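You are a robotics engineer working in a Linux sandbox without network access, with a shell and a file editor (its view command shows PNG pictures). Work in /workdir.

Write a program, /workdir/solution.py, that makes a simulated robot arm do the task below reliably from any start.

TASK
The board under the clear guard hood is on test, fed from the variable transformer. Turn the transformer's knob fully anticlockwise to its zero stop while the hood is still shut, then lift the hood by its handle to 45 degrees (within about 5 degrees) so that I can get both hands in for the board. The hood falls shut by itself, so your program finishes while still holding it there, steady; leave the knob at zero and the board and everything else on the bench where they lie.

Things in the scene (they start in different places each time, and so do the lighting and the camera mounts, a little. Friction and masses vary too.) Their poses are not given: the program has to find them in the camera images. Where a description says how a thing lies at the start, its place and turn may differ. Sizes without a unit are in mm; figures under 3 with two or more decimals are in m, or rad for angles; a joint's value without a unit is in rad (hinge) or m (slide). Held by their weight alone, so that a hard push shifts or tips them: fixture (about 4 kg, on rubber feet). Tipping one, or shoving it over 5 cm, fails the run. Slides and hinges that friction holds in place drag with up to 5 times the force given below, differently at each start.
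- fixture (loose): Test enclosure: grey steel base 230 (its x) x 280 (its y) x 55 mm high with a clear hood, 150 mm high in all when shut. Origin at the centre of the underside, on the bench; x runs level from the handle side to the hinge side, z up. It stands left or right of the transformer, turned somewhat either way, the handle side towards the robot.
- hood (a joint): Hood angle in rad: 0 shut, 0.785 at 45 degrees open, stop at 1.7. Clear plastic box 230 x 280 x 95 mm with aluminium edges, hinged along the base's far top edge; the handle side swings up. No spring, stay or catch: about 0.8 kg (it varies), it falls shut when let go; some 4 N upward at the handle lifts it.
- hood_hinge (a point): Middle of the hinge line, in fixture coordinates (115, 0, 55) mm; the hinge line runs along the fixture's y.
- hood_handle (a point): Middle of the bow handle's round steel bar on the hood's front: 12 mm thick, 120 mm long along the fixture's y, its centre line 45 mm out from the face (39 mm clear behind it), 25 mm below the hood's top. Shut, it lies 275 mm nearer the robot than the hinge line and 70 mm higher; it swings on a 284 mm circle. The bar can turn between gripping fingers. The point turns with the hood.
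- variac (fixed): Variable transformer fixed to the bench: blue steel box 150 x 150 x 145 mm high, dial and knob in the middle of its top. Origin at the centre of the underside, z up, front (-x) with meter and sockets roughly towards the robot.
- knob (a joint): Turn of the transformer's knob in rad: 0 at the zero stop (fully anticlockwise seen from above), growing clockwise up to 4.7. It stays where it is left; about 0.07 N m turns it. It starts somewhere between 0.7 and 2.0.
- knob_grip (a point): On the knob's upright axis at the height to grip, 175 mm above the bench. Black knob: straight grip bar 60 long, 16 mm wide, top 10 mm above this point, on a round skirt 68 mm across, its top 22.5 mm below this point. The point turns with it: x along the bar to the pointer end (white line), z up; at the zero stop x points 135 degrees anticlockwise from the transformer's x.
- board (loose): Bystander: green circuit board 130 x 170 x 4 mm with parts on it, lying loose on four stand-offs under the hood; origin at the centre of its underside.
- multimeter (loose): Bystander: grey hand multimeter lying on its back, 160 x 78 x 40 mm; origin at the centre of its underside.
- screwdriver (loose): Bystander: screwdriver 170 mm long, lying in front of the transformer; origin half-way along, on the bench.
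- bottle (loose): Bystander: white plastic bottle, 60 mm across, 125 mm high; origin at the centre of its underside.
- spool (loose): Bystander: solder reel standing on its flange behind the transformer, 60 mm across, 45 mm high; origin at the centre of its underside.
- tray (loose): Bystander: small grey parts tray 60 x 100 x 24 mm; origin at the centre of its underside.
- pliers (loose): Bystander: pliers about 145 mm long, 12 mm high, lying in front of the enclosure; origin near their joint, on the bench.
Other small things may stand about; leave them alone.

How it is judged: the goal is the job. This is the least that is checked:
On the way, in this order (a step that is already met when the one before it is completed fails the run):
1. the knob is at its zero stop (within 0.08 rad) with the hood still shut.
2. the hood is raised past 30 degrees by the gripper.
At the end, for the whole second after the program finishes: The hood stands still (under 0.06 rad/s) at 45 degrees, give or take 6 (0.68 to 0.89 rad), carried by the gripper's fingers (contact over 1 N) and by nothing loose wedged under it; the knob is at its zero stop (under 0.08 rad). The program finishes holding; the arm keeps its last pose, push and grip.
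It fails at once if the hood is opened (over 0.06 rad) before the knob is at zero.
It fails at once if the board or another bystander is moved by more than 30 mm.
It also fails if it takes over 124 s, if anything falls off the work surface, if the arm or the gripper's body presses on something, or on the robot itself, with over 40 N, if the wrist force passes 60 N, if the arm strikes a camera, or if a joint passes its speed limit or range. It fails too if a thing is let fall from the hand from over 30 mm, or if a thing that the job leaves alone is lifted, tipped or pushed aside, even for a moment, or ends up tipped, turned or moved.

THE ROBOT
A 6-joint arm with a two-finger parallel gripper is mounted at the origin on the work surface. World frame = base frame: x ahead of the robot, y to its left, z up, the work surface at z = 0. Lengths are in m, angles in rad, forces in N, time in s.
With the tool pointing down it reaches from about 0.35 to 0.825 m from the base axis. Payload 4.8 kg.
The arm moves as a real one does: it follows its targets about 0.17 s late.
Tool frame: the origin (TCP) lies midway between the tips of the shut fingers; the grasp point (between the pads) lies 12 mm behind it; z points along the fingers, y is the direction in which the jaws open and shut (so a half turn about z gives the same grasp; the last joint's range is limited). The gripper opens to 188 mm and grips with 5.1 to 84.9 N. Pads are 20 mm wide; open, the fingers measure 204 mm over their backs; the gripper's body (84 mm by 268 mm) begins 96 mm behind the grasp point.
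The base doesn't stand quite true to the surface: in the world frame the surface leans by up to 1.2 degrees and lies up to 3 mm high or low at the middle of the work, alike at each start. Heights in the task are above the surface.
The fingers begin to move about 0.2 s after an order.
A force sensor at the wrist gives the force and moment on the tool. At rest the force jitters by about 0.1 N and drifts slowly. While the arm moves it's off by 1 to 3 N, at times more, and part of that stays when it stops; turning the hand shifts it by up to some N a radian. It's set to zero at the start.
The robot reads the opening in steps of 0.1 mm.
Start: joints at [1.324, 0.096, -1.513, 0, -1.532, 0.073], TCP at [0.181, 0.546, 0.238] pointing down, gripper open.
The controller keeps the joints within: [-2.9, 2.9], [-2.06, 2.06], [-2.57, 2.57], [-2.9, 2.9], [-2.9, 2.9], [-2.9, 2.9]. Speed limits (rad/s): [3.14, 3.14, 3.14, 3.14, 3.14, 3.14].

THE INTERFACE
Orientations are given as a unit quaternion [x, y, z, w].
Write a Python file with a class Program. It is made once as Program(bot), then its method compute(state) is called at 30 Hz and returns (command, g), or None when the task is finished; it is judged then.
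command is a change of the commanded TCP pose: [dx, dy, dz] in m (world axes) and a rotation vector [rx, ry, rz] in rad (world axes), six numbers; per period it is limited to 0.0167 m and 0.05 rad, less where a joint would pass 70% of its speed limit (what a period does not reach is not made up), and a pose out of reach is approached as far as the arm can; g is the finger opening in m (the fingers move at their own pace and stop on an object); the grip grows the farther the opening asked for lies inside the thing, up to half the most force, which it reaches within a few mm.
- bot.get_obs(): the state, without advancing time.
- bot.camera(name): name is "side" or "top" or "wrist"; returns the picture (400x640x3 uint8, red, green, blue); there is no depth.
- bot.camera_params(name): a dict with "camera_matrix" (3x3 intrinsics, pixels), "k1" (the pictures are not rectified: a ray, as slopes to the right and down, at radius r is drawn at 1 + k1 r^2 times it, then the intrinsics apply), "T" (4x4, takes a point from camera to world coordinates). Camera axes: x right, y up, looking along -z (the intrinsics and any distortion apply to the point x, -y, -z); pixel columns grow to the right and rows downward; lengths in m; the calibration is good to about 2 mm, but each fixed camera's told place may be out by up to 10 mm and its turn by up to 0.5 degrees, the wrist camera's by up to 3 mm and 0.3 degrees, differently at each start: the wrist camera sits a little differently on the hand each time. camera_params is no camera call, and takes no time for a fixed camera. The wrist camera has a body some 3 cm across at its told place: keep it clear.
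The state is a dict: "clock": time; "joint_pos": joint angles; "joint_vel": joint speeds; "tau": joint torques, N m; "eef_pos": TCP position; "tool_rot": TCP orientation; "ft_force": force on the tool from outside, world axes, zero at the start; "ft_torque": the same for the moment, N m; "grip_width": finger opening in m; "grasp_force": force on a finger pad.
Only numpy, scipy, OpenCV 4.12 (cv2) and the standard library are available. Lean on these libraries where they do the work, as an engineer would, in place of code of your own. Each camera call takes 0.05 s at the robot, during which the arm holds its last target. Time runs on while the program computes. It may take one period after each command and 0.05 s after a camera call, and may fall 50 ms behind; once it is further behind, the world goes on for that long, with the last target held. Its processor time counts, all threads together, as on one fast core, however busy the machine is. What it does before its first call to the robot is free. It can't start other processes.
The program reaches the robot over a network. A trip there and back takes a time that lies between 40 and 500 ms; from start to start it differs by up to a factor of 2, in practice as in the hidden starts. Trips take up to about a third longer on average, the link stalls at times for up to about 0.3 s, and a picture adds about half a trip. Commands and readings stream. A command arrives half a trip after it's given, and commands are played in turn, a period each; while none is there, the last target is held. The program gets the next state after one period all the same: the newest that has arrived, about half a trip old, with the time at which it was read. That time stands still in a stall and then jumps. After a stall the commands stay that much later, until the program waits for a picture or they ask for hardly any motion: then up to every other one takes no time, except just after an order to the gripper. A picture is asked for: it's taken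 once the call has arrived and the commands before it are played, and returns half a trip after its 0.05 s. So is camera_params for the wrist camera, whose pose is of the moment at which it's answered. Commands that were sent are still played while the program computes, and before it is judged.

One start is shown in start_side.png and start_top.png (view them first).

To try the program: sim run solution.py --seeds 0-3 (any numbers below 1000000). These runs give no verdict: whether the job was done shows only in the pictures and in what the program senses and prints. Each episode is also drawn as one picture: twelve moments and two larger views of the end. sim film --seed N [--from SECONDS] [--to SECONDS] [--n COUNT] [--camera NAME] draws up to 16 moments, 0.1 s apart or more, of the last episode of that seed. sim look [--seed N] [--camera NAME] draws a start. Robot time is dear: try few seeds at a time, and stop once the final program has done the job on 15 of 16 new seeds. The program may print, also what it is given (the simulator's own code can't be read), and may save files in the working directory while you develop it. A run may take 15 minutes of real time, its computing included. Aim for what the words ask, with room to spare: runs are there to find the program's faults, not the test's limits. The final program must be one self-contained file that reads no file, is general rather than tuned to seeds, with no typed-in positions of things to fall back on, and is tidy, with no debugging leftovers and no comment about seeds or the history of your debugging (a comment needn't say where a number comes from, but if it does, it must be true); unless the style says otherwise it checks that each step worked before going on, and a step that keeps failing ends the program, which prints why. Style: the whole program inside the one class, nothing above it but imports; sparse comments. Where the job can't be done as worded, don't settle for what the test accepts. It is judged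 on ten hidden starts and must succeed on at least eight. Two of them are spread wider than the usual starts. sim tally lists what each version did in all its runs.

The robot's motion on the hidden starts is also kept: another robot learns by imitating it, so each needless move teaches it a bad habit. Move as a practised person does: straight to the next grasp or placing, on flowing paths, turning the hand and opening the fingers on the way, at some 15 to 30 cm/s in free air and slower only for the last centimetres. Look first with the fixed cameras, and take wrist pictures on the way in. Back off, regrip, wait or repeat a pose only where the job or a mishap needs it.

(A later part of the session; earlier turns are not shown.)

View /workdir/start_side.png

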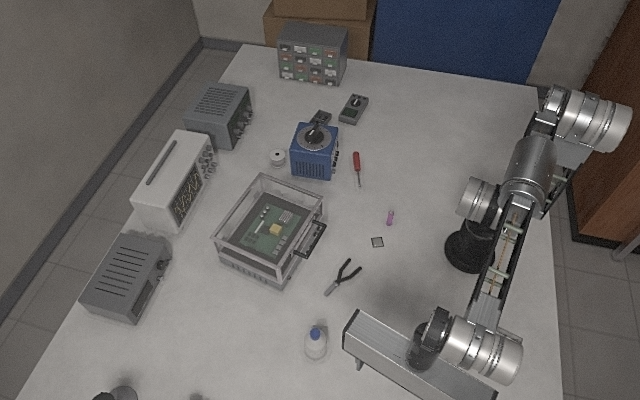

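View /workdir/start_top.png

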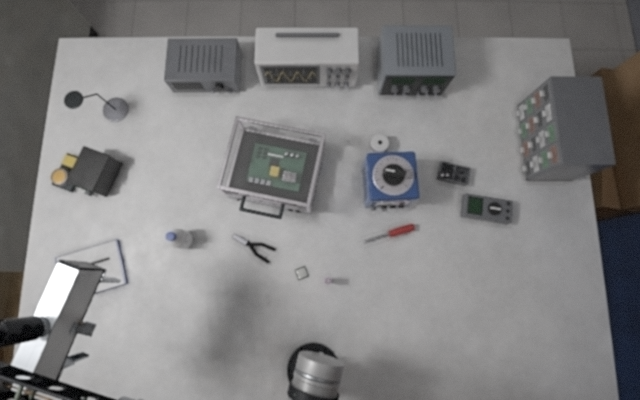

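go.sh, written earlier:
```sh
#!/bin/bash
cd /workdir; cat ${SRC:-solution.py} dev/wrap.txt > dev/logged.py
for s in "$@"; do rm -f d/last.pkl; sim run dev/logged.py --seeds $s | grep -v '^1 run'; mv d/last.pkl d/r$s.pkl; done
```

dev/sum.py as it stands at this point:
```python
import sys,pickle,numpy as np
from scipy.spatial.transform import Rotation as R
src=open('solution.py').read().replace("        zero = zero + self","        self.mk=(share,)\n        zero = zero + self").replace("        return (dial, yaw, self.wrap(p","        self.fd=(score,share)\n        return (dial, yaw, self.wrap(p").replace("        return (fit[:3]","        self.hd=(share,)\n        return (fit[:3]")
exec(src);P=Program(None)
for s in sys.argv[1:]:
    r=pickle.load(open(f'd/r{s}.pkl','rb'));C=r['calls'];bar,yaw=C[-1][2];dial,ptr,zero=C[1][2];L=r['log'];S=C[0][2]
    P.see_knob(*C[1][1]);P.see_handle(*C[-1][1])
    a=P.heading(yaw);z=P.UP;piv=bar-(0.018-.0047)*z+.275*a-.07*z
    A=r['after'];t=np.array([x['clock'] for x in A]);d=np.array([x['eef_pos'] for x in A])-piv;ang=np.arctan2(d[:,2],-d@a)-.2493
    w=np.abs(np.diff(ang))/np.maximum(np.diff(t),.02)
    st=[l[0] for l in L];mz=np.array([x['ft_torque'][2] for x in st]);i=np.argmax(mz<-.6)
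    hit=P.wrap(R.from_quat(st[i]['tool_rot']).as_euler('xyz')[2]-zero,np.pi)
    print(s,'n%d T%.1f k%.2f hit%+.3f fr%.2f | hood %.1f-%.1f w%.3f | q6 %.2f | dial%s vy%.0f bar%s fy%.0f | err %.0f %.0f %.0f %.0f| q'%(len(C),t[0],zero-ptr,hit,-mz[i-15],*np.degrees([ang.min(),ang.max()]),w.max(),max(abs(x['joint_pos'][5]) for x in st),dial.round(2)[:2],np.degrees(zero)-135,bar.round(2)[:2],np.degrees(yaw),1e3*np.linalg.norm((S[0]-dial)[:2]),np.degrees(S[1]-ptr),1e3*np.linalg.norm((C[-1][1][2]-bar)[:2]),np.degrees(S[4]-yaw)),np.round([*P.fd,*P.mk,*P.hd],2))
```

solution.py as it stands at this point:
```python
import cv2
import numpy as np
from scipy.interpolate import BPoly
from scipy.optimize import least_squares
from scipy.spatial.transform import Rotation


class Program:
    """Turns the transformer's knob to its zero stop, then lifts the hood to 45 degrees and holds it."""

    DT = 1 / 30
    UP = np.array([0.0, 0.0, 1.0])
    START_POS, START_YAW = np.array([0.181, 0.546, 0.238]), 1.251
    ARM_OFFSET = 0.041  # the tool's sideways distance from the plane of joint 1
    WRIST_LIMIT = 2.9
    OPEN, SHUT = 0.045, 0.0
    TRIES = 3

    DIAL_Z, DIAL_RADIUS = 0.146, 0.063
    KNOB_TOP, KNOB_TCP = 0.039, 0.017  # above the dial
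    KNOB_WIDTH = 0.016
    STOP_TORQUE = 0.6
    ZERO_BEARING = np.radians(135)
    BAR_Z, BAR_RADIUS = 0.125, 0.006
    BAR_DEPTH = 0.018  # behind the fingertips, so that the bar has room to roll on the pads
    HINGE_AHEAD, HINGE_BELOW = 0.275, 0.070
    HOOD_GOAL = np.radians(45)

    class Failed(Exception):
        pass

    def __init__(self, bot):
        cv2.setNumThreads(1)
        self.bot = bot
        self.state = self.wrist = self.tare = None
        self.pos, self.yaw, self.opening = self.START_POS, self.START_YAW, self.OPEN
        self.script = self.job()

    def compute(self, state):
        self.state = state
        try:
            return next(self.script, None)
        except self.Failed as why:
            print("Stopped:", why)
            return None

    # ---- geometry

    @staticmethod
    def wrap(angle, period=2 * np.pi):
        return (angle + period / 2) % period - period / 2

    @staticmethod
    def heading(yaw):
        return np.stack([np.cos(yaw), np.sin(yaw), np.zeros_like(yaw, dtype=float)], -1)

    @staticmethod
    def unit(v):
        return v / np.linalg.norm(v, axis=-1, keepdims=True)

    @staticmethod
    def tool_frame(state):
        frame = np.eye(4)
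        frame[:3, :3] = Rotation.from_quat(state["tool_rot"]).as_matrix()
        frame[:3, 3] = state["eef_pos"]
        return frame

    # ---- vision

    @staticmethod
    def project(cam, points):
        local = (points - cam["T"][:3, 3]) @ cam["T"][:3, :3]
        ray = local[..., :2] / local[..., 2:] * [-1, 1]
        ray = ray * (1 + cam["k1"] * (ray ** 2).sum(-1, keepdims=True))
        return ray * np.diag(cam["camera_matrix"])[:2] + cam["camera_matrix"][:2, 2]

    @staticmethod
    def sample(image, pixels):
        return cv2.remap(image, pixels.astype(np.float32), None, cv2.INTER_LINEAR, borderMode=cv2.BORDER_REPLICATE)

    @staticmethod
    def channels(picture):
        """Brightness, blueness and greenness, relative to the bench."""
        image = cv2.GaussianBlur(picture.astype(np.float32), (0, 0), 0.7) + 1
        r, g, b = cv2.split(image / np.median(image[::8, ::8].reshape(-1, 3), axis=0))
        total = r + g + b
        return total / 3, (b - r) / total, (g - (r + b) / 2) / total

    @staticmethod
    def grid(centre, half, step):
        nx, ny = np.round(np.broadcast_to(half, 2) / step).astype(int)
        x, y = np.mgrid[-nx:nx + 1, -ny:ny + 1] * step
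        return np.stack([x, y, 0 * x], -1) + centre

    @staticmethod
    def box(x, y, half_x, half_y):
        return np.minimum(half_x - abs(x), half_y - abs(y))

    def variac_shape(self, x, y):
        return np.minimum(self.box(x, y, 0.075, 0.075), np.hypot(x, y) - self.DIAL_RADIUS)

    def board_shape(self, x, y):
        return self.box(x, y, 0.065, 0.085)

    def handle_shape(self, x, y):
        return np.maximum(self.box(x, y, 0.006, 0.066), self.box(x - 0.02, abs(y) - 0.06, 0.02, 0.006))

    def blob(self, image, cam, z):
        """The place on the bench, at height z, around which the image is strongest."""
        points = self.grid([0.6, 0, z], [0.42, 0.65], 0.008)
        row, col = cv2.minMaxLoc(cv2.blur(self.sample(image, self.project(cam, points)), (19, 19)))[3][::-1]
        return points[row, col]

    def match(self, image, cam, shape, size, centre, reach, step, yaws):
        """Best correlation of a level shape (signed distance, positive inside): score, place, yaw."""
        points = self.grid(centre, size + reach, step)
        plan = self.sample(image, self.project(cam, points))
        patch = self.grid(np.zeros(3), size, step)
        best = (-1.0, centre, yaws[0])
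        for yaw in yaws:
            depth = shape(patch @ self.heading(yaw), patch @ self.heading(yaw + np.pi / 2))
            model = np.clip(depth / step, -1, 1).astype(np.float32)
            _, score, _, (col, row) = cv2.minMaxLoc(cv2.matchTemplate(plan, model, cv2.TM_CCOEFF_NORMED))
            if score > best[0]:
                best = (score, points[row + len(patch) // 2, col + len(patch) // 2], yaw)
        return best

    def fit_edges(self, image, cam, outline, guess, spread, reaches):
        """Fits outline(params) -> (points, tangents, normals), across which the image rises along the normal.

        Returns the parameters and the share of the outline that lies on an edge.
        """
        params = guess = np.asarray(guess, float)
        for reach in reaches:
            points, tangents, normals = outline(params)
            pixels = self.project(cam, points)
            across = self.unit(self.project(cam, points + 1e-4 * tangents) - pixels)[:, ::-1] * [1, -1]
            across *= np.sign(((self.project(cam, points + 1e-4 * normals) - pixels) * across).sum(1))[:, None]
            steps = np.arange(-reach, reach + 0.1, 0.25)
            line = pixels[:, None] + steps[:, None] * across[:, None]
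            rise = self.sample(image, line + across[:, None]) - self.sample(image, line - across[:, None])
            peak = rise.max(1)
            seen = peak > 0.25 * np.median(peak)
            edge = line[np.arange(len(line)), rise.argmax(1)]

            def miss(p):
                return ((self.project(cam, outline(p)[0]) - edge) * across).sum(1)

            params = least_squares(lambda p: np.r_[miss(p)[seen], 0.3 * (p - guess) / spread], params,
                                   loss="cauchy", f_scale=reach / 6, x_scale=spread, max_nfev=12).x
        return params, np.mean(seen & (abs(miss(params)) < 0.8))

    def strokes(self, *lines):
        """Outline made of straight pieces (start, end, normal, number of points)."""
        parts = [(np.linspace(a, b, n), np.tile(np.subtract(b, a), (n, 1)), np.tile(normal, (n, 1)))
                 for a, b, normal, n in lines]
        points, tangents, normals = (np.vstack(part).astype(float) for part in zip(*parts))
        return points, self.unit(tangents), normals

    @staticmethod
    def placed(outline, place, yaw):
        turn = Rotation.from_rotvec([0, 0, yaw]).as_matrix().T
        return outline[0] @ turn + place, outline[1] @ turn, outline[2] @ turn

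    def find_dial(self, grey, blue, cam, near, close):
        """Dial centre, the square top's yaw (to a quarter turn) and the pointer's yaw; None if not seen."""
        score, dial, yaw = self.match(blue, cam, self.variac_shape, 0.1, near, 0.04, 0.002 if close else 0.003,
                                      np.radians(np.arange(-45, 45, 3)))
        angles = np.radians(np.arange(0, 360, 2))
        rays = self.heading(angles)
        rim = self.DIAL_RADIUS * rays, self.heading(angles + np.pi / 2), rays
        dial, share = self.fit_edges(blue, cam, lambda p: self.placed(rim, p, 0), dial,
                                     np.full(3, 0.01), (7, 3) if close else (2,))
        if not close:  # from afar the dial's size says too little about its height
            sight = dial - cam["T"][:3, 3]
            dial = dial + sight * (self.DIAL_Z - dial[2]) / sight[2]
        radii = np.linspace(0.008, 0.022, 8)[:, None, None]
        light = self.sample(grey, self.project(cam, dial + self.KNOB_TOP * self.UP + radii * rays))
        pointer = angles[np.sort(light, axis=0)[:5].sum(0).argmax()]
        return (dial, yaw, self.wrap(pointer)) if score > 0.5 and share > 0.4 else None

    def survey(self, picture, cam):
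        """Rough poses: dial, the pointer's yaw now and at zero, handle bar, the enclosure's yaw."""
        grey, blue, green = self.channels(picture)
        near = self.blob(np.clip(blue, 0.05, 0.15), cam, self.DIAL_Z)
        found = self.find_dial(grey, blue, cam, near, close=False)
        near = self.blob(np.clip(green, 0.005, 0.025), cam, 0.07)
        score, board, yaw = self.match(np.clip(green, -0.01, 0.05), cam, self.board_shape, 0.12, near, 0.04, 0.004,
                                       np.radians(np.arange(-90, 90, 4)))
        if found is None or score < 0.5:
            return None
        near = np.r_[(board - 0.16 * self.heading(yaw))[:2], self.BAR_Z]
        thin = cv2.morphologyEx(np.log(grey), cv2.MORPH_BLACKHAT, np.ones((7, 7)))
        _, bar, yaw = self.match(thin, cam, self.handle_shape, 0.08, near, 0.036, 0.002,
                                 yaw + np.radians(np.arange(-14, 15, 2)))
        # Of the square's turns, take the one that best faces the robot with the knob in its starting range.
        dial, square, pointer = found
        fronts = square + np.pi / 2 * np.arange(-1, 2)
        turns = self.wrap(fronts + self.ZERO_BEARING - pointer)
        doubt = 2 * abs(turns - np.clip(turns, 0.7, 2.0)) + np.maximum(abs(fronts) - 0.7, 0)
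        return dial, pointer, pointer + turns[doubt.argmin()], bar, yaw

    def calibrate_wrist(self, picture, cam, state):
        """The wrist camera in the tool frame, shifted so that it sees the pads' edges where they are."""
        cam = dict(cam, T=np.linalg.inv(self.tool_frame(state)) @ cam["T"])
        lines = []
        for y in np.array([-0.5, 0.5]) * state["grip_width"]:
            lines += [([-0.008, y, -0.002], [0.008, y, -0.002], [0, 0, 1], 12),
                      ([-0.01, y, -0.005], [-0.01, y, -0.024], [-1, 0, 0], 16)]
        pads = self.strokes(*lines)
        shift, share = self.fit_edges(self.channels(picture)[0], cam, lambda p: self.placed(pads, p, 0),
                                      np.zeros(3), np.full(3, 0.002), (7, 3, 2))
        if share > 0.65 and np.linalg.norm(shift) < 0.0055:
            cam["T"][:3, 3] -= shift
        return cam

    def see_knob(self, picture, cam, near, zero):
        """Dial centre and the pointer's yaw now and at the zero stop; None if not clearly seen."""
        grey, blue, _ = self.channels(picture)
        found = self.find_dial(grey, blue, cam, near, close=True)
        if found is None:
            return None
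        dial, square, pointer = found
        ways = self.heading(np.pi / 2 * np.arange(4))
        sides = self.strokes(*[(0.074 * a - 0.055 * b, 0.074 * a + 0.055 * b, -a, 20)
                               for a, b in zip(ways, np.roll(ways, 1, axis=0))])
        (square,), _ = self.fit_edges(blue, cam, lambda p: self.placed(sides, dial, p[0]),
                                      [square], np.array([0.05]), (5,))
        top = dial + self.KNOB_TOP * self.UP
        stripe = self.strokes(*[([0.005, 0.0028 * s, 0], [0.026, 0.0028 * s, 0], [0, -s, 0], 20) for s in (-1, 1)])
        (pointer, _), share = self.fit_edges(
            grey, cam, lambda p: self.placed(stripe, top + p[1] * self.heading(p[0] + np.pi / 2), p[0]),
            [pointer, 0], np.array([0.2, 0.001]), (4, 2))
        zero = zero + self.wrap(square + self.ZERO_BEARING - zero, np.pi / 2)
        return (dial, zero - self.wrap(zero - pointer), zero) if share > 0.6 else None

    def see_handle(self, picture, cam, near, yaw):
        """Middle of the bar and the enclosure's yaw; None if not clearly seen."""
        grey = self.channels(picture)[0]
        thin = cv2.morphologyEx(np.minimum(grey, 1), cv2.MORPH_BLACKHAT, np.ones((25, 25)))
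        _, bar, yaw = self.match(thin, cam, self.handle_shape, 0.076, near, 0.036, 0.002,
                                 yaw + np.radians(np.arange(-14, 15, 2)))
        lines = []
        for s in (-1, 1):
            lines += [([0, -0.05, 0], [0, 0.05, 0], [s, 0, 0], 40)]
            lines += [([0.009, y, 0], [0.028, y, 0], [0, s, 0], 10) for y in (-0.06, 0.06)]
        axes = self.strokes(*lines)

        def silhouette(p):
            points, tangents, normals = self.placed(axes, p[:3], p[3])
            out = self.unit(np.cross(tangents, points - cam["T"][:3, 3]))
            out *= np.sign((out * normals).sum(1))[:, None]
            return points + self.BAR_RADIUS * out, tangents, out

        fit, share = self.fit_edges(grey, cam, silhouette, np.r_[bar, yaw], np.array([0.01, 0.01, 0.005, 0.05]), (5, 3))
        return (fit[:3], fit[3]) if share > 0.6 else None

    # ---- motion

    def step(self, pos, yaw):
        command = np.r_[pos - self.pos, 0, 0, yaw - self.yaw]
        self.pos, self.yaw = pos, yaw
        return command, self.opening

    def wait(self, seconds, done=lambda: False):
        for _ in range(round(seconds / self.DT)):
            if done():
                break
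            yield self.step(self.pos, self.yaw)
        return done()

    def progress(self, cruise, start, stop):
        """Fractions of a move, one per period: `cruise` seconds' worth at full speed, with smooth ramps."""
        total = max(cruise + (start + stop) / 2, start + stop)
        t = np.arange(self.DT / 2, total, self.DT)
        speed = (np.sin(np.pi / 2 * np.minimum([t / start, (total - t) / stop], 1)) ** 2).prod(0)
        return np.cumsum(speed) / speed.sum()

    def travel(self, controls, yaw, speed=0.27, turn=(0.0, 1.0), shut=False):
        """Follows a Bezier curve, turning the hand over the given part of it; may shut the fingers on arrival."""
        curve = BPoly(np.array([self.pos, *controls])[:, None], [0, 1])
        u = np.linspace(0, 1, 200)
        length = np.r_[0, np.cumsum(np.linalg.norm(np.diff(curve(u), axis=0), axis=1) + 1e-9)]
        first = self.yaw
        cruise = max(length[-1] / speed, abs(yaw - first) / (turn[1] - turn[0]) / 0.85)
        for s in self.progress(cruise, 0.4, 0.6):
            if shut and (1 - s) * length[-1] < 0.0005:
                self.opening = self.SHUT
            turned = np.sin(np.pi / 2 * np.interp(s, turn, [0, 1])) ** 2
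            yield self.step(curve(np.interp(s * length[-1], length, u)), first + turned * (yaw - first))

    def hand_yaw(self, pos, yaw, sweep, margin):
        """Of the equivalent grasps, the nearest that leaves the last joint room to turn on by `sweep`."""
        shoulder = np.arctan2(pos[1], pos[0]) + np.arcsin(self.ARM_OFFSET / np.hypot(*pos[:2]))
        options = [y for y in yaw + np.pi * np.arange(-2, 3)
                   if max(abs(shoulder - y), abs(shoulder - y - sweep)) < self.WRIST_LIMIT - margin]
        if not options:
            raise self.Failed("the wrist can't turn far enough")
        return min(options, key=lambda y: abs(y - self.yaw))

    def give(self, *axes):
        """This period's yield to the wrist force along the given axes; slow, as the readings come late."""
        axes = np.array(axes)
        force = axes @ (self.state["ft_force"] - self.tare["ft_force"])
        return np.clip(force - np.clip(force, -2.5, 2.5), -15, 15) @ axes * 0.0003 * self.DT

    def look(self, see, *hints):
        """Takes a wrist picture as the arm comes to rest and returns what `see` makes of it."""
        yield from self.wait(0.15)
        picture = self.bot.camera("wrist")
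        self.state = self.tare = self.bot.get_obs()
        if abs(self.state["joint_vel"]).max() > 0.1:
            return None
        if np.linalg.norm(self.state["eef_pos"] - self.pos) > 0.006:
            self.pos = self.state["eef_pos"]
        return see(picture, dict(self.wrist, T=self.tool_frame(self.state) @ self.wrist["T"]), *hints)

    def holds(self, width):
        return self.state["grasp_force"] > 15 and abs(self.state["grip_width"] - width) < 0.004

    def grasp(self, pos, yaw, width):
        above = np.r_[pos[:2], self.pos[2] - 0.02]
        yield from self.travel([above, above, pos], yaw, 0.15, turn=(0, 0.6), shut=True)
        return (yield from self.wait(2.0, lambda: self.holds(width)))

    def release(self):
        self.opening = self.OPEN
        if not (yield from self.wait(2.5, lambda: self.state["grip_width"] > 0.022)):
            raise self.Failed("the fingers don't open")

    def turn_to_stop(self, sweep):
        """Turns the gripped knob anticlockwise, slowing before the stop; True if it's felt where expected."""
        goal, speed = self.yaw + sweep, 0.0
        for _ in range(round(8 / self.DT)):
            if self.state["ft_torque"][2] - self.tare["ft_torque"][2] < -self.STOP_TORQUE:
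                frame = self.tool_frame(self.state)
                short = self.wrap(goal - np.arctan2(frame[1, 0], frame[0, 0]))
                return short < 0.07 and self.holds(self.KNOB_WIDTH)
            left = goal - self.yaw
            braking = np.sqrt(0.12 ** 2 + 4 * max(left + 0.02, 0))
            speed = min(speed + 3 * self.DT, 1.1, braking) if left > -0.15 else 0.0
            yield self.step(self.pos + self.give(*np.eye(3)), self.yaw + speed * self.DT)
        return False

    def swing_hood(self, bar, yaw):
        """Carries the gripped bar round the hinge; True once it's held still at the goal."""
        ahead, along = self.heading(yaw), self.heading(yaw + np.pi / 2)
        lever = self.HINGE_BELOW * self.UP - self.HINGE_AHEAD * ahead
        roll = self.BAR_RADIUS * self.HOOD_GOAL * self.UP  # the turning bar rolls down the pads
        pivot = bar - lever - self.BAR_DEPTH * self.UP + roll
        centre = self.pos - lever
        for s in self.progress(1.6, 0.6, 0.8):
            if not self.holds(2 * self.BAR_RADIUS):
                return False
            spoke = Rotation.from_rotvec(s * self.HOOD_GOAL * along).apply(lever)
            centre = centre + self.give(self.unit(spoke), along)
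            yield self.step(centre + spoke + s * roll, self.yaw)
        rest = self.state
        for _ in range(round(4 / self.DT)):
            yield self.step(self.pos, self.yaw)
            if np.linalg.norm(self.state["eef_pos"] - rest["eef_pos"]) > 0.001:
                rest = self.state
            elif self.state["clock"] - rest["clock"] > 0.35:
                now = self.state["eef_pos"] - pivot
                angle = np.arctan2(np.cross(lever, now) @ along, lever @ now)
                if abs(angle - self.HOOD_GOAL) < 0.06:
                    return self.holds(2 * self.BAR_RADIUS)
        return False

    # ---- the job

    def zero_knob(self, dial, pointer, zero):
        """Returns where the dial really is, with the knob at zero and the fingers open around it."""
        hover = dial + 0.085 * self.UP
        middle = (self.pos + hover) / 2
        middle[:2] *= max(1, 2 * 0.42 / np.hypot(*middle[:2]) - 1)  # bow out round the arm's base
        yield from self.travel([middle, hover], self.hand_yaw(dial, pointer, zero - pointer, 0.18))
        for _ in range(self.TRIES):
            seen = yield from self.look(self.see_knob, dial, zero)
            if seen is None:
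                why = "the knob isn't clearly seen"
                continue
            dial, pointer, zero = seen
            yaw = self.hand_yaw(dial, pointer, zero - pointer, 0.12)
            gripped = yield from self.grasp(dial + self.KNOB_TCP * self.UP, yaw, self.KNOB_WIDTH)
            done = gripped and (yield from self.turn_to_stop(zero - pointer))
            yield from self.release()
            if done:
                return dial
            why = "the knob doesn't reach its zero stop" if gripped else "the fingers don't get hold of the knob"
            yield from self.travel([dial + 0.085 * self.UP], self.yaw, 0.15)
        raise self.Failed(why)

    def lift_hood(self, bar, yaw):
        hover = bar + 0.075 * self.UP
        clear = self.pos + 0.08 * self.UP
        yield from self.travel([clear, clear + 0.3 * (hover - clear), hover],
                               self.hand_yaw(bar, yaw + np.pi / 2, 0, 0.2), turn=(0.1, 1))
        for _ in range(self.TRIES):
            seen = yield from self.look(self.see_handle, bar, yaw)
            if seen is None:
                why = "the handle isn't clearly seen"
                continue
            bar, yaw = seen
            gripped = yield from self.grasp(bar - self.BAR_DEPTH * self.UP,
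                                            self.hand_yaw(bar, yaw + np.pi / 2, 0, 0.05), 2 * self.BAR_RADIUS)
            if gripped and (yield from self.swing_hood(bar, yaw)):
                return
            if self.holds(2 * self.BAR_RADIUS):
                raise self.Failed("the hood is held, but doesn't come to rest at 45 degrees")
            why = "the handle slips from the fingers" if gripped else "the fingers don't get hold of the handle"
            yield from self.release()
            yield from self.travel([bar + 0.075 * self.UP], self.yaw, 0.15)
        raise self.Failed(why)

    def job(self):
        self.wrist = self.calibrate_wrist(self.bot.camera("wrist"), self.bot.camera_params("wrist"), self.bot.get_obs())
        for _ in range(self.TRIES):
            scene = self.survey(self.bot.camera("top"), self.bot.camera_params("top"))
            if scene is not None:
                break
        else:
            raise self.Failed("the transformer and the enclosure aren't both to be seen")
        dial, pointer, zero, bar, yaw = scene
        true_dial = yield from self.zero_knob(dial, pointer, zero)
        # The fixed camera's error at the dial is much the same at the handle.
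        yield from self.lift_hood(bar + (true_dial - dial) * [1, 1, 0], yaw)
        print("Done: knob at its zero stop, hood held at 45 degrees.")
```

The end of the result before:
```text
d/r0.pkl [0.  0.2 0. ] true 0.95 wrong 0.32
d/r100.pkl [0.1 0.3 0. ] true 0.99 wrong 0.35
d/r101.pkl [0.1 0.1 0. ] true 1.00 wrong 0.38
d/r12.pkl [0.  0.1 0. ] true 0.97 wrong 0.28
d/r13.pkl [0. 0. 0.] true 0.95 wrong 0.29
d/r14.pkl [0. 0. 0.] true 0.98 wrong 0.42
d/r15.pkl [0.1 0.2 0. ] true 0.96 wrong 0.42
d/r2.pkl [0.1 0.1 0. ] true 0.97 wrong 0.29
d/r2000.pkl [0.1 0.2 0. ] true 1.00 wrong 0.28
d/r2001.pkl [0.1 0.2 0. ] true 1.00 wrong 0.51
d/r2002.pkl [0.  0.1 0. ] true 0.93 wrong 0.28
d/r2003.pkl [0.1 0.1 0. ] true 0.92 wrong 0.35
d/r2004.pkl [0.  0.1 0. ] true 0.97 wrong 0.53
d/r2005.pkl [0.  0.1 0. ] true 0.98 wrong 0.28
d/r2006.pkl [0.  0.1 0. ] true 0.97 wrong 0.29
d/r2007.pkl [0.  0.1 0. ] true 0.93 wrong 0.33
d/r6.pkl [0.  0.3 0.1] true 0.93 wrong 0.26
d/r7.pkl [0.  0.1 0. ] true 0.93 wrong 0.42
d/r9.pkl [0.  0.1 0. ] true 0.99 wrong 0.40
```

```bash
cd /workdir; sed -i 's/(fit\[:3\], fit\[3\]) if share > 0.6/(fit[:3], fit[3]) if share > 0.65/' solution.py; md5sum solution.py; S=$(seq 31000 31007); dev/go.sh $S | grep -v -e drawn -e printed | paste - - - | sed 's/peaks (.*limit)//'; python3 dev/sum.py $S; python3 dev/end.py $S
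```

View /workdir/dev/r.png

```text
37f5f8d5782836e59f3897af0ebf6ddf  solution.py
seed 31000: ran (21.32 s, 0.12 s of it while the program computed)	  : {'wrist_N': 8.21, 'joint_speed': 0.56}	    Done: knob at its zero stop, hood held at 45 degrees.
seed 31001: ran (20.05 s, 0.13 s of it while the program computed)	  : {'wrist_N': 13.47, 'joint_speed': 0.35}	    Done: knob at its zero stop, hood held at 45 degrees.
seed 31002: ran (20.63 s, 0.06 s of it while the program computed)	  : {'wrist_N': 16.68, 'joint_speed': 0.35}	    Done: knob at its zero stop, hood held at 45 degrees.
seed 31003: ran (22.64 s, 0.07 s of it while the program computed)	  : {'wrist_N': 7.34, 'joint_speed': 0.35}	    Done: knob at its zero stop, hood held at 45 degrees.
seed 31004: ran (20.85 s, 0.06 s of it while the program computed)	  : {'wrist_N': 7.83, 'joint_speed': 0.57}	    Done: knob at its zero stop, hood held at 45 degrees.
seed 31005: ran (22.76 s, 0.08 s of it while the program computed)	  : {'wrist_N': 8.11, 'joint_speed': 0.54}	    Done: knob at its zero stop, hood held at 45 degrees.
seed 31006: ran (22.11 s, 0.12 s of it while the program computed)	  : {'wrist_N': 8.63, 'joint_speed': 0.35}	    Done: knob at its zero stop, hood held at 45 degrees.
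seed 31007: ran (21.79 s, 0.12 s of it while the program computed)	  : {'wrist_N': 18.74, 'joint_speed': 0.35}	    Done: knob at its zero stop, hood held at 45 degrees.
31000 n3 T16.9 k1.22 hit+0.004 fr0.36 | hood 44.6-44.7 w0.004 | q6 2.63 | dial[ 0.58 -0.14] vy0 bar[0.42 0.27] fy-21 | err 3 -1 4 1| q [0.9  0.87 1.   0.92]
31001 n3 T16.0 k1.62 hit+0.014 fr0.14 | hood 44.9-44.9 w0.004 | q6 2.42 | dial[0.6  0.13] vy-37 bar[ 0.4  -0.25] fy21 | err 9 1 1 1| q [0.87 0.87 1.   0.92]
31002 n3 T16.2 k1.54 hit+0.014 fr0.35 | hood 45.1-45.1 w0.005 | q6 2.48 | dial[0.6  0.07] vy11 bar[ 0.4  -0.28] fy1 | err 11 -0 6 1| q [0.84 0.88 1.   0.94]
31003 n3 T17.8 k1.32 hit+0.016 fr0.30 | hood 44.9-44.9 w0.007 | q6 2.21 | dial[ 0.58 -0.19] vy-28 bar[0.42 0.3 ] fy13 | err 3 -1 2 1| q [0.92 0.89 1.   0.97]
31004 n3 T16.7 k0.94 hit+0.029 fr0.14 | hood 45.1-45.1 w0.003 | q6 2.29 | dial[ 0.54 -0.24] vy20 bar[0.51 0.18] fy-17 | err 3 -4 2 1| q [0.9  0.88 1.   0.96]
31005 n3 T18.0 k1.01 hit+0.023 fr0.23 | hood 44.9-44.9 w0.003 | q6 2.04 | dial[ 0.46 -0.27] vy33 bar[0.45 0.26] fy7 | err 14 -2 1 1| q [0.87 0.84 1.   0.99]
31006 n3 T17.5 k1.15 hit+0.021 fr0.10 | hood 45.0-45.0 w0.003 | q6 1.31 | dial[ 0.55 -0.16] vy31 bar[0.44 0.28] fy-24 | err 11 -5 3 -0| q [0.9  0.88 1.   1.  ]
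31007 n3 T17.7 k1.75 hit+0.007 fr0.22 | hood 44.3-44.3 w0.003 | q6 1.93 | dial[ 0.66 -0.14] vy33 bar[0.46 0.21] fy-17 | err 10 -5 5 -1| q [0.83 0.87 1.   0.98]
```

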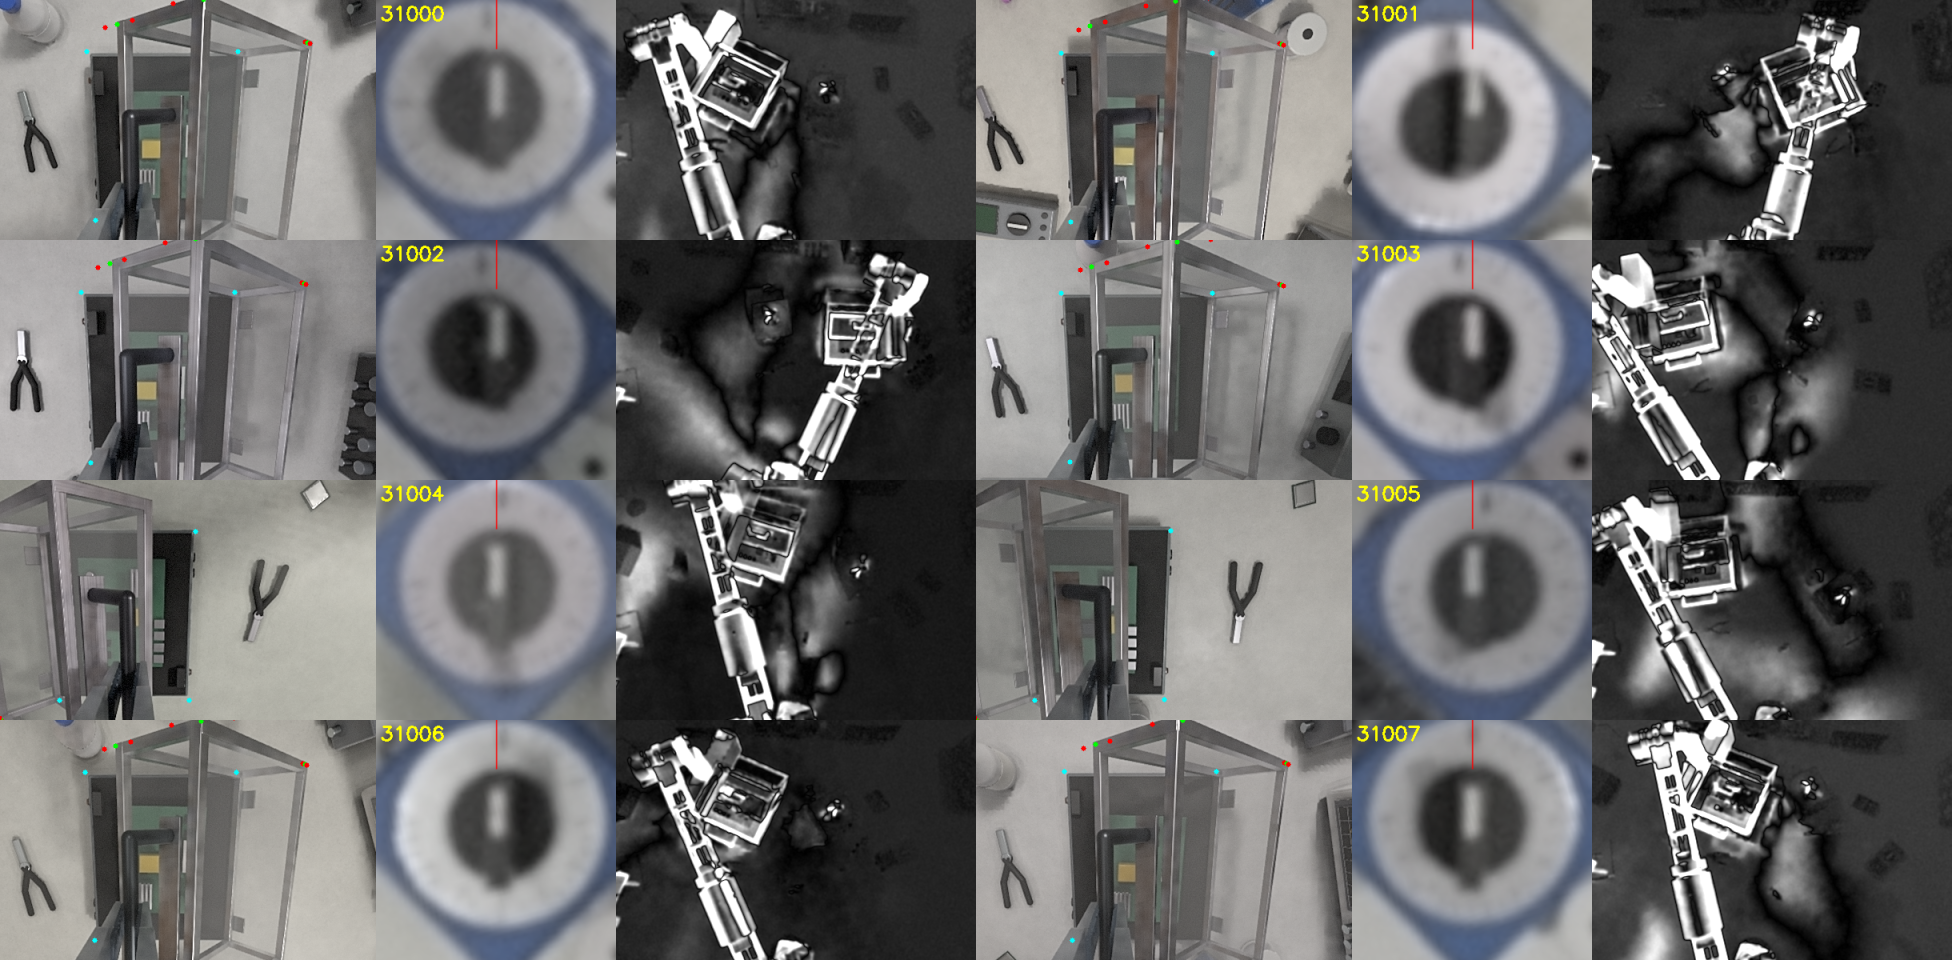

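```bash
cd /workdir; S=$(seq 31008 31014); dev/go.sh $S | grep -v -e drawn -e printed | paste - - - | sed 's/peaks (.*limit)//'; python3 dev/sum.py $S; python3 dev/end.py $S 31014; sim run solution.py --seeds 31015; cp $(ls -t pics/film_*_31015.png | head -1) dev/r2.png
python3 - <<'E'
import pickle,numpy as np
from solution import *
P=Program(None);o=[]
for s in range(31000,31015):
    r=pickle.load(open(f'd/r{s}.pkl','rb'));zero=r['calls'][1][2][2];im,cam=r['end']['top'];g,b,_=P.channels(im)
    f=P.find_dial(g,b,cam,r['calls'][0][2][0],False);o.append(P.wrap(zero-f[2]) if f else np.nan)
print('knob at end, from top camera',np.round(o,2))
E
md5sum solution.py; sim tally | tail -15
```

View /workdir/dev/r.png

View /workdir/dev/r2.png

```text
seed 31008: ran (22.82 s, 0.11 s of it while the program computed)	  : {'wrist_N': 17.27, 'joint_speed': 0.46}	    Done: knob at its zero stop, hood held at 45 degrees.
seed 31009: ran (23.12 s, 0.11 s of it while the program computed)	  : {'wrist_N': 10.29, 'joint_speed': 0.35}	    Done: knob at its zero stop, hood held at 45 degrees.
seed 31010: ran (22.19 s, 0.12 s of it while the program computed)	  : {'wrist_N': 13.16, 'joint_speed': 0.34}	    Done: knob at its zero stop, hood held at 45 degrees.
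seed 31011: ran (22.03 s, 0.12 s of it while the program computed)	  : {'wrist_N': 14.55, 'joint_speed': 0.35}	    Done: knob at its zero stop, hood held at 45 degrees.
seed 31012: ran (25.12 s, 0.12 s of it while the program computed)	  : {'wrist_N': 11.51, 'joint_speed': 0.54}	    Done: knob at its zero stop, hood held at 45 degrees.
seed 31013: ran (21.71 s, 0.06 s of it while the program computed)	  : {'wrist_N': 16.56, 'joint_speed': 0.58}	    Done: knob at its zero stop, hood held at 45 degrees.
seed 31014: ran (21.22 s, 0.13 s of it while the program computed)	  : {'wrist_N': 10.32, 'joint_speed': 0.44}	    Done: knob at its zero stop, hood held at 45 degrees.
31008 n3 T18.4 k1.42 hit+0.015 fr0.26 | hood 44.9-44.9 w0.005 | q6 2.09 | dial[ 0.58 -0.16] vy13 bar[0.39 0.27] fy10 | err 16 -2 4 0| q [0.89 0.84 1.   0.89]
31009 n3 T18.2 k1.03 hit+0.018 fr0.16 | hood 44.8-44.8 w0.005 | q6 0.95 | dial[ 0.58 -0.23] vy36 bar[0.49 0.21] fy-34 | err 14 -2 7 -2| q [0.89 0.84 1.   0.97]
31010 n3 T17.4 k0.78 hit+0.010 fr0.30 | hood 44.8-44.8 w0.004 | q6 1.19 | dial[ 0.61 -0.14] vy53 bar[0.45 0.21] fy2 | err 10 -3 4 -0| q [0.89 0.89 1.   0.98]
31011 n3 T16.9 k1.74 hit+0.022 fr0.22 | hood 45.0-45.0 w0.004 | q6 2.38 | dial[0.52 0.36] vy12 bar[ 0.46 -0.13] fy36 | err 2 -1 0 -2| q [0.74 0.88 1.   0.94]
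31012 n3 T20.4 k1.99 hit+0.006 fr0.18 | hood 44.9-44.9 w0.008 | q6 2.69 | dial[ 0.58 -0.22] vy10 bar[0.39 0.31] fy-21 | err 11 -3 2 1| q [0.85 0.87 1.   1.  ]
31013 n3 T17.1 k1.02 hit+0.017 fr0.32 | hood 44.7-44.7 w0.005 | q6 2.22 | dial[ 0.59 -0.17] vy18 bar[0.44 0.21] fy-7 | err 14 -7 2 1| q [0.88 0.87 1.   0.92]
31014 n3 T16.4 k0.81 hit+0.020 fr0.19 | hood 45.1-45.1 w0.003 | q6 2.78 | dial[0.53 0.22] vy43 bar[ 0.43 -0.19] fy29 | err 12 -4 5 1| q [0.77 0.91 1.   0.97]
seed 31015: ran (17.64 s, 0.12 s of it while the program computed)
  peaks (forces smoothed over 0.04 s; joint_speed as a share of its limit): {'wrist_N': 14.38, 'joint_speed': 0.35}
  printed:
    Done: knob at its zero stop, hood held at 45 degrees.
seed 31015 drawn, picture: /workdir/pics/film_62_31015.png
1 run
knob at end, from top camera [ 0.05  0.07  0.04  0.02  0.02 -0.01  0.01 -0.    0.03  0.01 -0.01  0.08
  0.05  0.02  0.04]
37f5f8d5782836e59f3897af0ebf6ddf  solution.py
version 1, dev/probe.py: 20 runs, on seeds 0-19; peak wrist force 2 N, highest fall 0 mm, largest shift of a thing to be left alone 0 mm
version 2, dev/v0.py: 4 runs, on seeds 0,6,13-14; peak wrist force 4 N, highest fall 0 mm, largest shift of a thing to be left alone 0 mm
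version 3, dev/logged.py: 2 runs, on seeds 6,13; peak wrist force 14 N, highest fall 0 mm, largest shift of a thing to be left alone 0 mm
version 4, dev/logged.py: 4 runs, on seeds 0,12,14-15; peak wrist force 16 N, highest fall 0 mm, largest shift of a thing to be left alone 0 mm
version 5, dev/logged.py: 4 runs, on seeds 2,7,9,12; peak wrist force 14 N, highest fall 0 mm, largest shift of a thing to be left alone 0 mm
version 6, dev/logged.py: 4 runs, on seeds 0,7,100-101; peak wrist force 18 N, highest fall 0 mm, largest shift of a thing to be left alone 0 mm
version 7, dev/logged.py: 8 runs, on seeds 2000-2007; peak wrist force 20 N, highest fall 0 mm, largest shift of a thing to be left alone 0 mm
version 8, dev/logged.py: 15 runs, on seeds 31000-31014; peak wrist force 19 N, highest fall 0 mm, largest shift of a thing to be left alone 0 mm
version 9, solution.py as it stands: 1 runs, on seeds 31015; peak wrist force 14 N, highest fall 0 mm, largest shift of a thing to be left alone 0 mm
```

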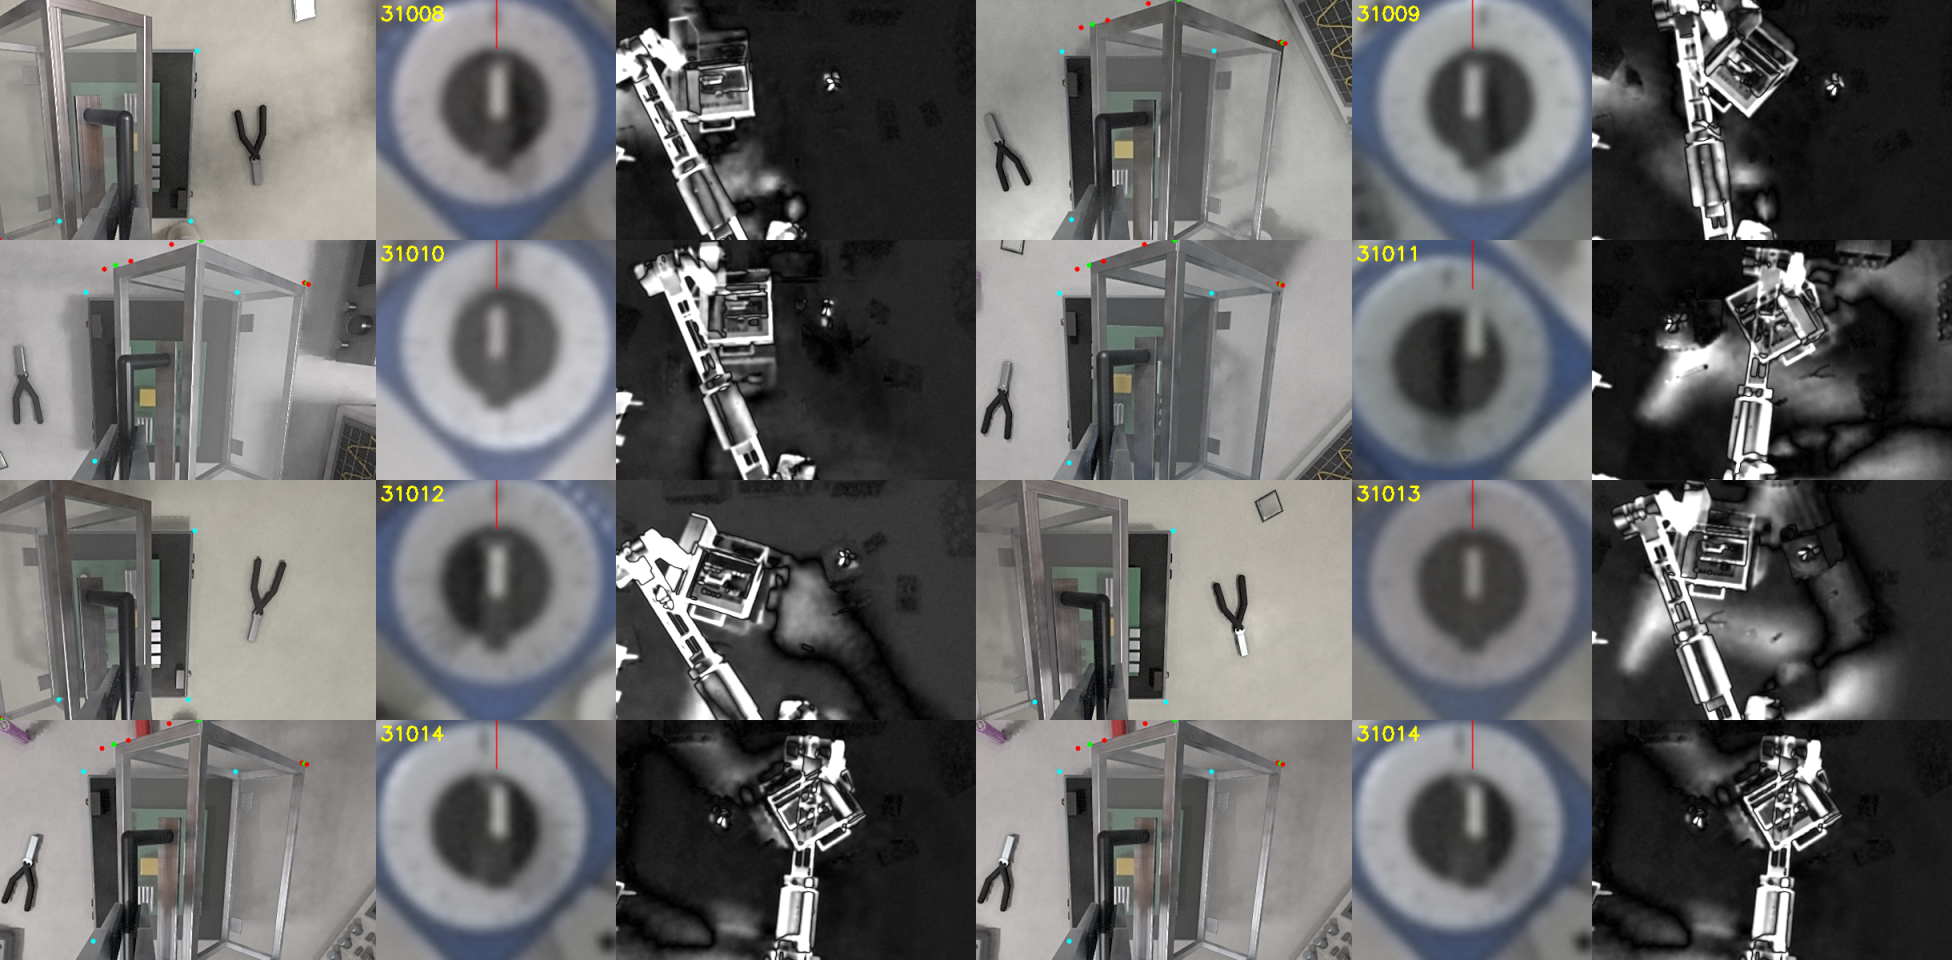

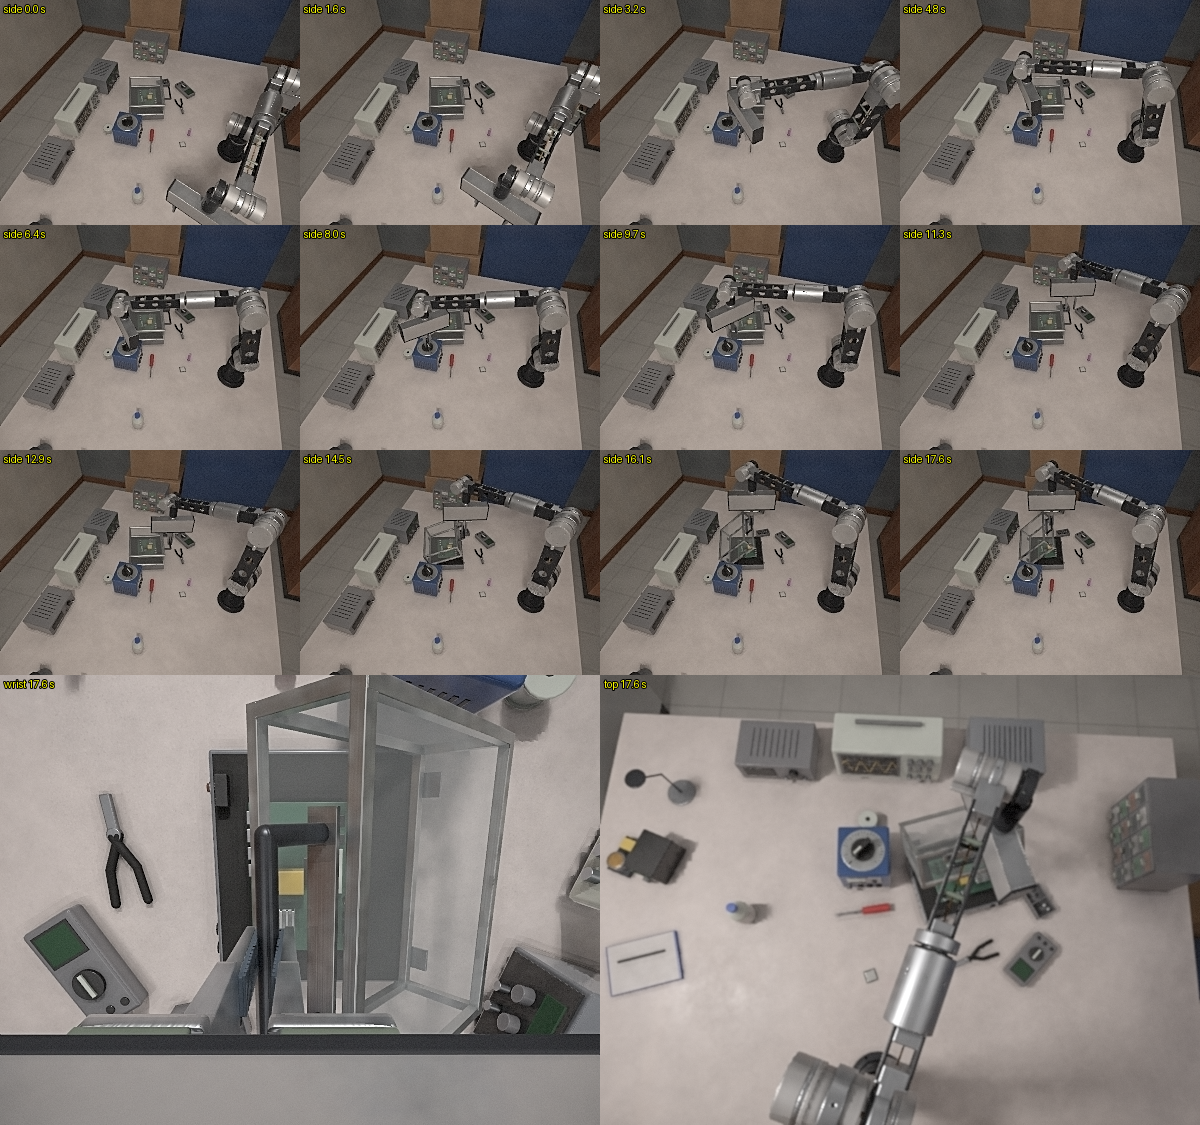

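```bash
cd /workdir; python3 - <<'E'
import pickle,numpy as np,cv2
from scipy.optimize import least_squares
from scipy.special import erf
from solution import *
P=Program(None)
def fit(im,cam,c,y0,sig):
    g=im.astype(float).mean(2);top=c+.039*P.UP
    u=P.project(cam,top+.013*P.heading(y0)).round().astype(int);V,U=np.mgrid[u[1]-14:u[1]+15,u[0]-14:u[0]+15]
    K=cam['camera_matrix'];d=np.stack([(U-K[0,2])/K[0,0],(V-K[1,2])/K[1,1]],-1);r=d.copy()
    for _ in range(5): r=d/(1+cam['k1']*(r**2).sum(-1,keepdims=True))
    ray=np.stack([r[...,0],-r[...,1],-np.ones(U.shape)],-1)@cam['T'][:3,:3].T;e=cam['T'][:3,3]
    q=e+ray*((top[2]-e[2])/ray[...,2:])-top;x=q@P.heading(y0)*1e3;y=q@P.heading(y0+np.pi/2)*1e3
    m=(x>-6)&(x<25)&(abs(y)<7.5);x,y,v=x[m],y[m],g[V,U][m]
    def f(p):
        w=y-p[0]-p[1]*(x-14);return p[2]+p[6]*y+p[3]*np.exp(-w*w/2/p[4]**2)*(1+erf((x-p[5])/4))/2-v
    return y0+np.arctan(least_squares(f,[0,0,v.min(),np.ptp(v),3,2,0]).x[1])
a=[];b=[]
for s in range(31000,31015):
    r=pickle.load(open(f'd/r{s}.pkl','rb'));_,ptr,zero=r['calls'][1][2];c=r['calls'][0][2][0]
    a.append(ptr-fit(*r['calls'][0][1],c,ptr,3));b.append(zero-fit(*r['end']['top'],c,zero,3))
np.set_printoptions(precision=3,suppress=True,linewidth=200)
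print('method error on start pictures',np.array(a),np.mean(a).round(3),np.std(a).round(3));print('knob at end',np.array(b),np.mean(b).round(3),np.std(b).round(3))
E
```

```text
method error on start pictures [-0.02  -0.024  0.007  0.006  0.034  0.011  0.023  0.02   0.008  0.011  0.021 -0.015 -0.004  0.014  0.001] 0.006 0.016
knob at end [ 0.009  0.011  0.024 -0.013  0.021 -0.001  0.012  0.031  0.001  0.019  0.015  0.018  0.025 -0.001 -0.003] 0.011 0.012
```

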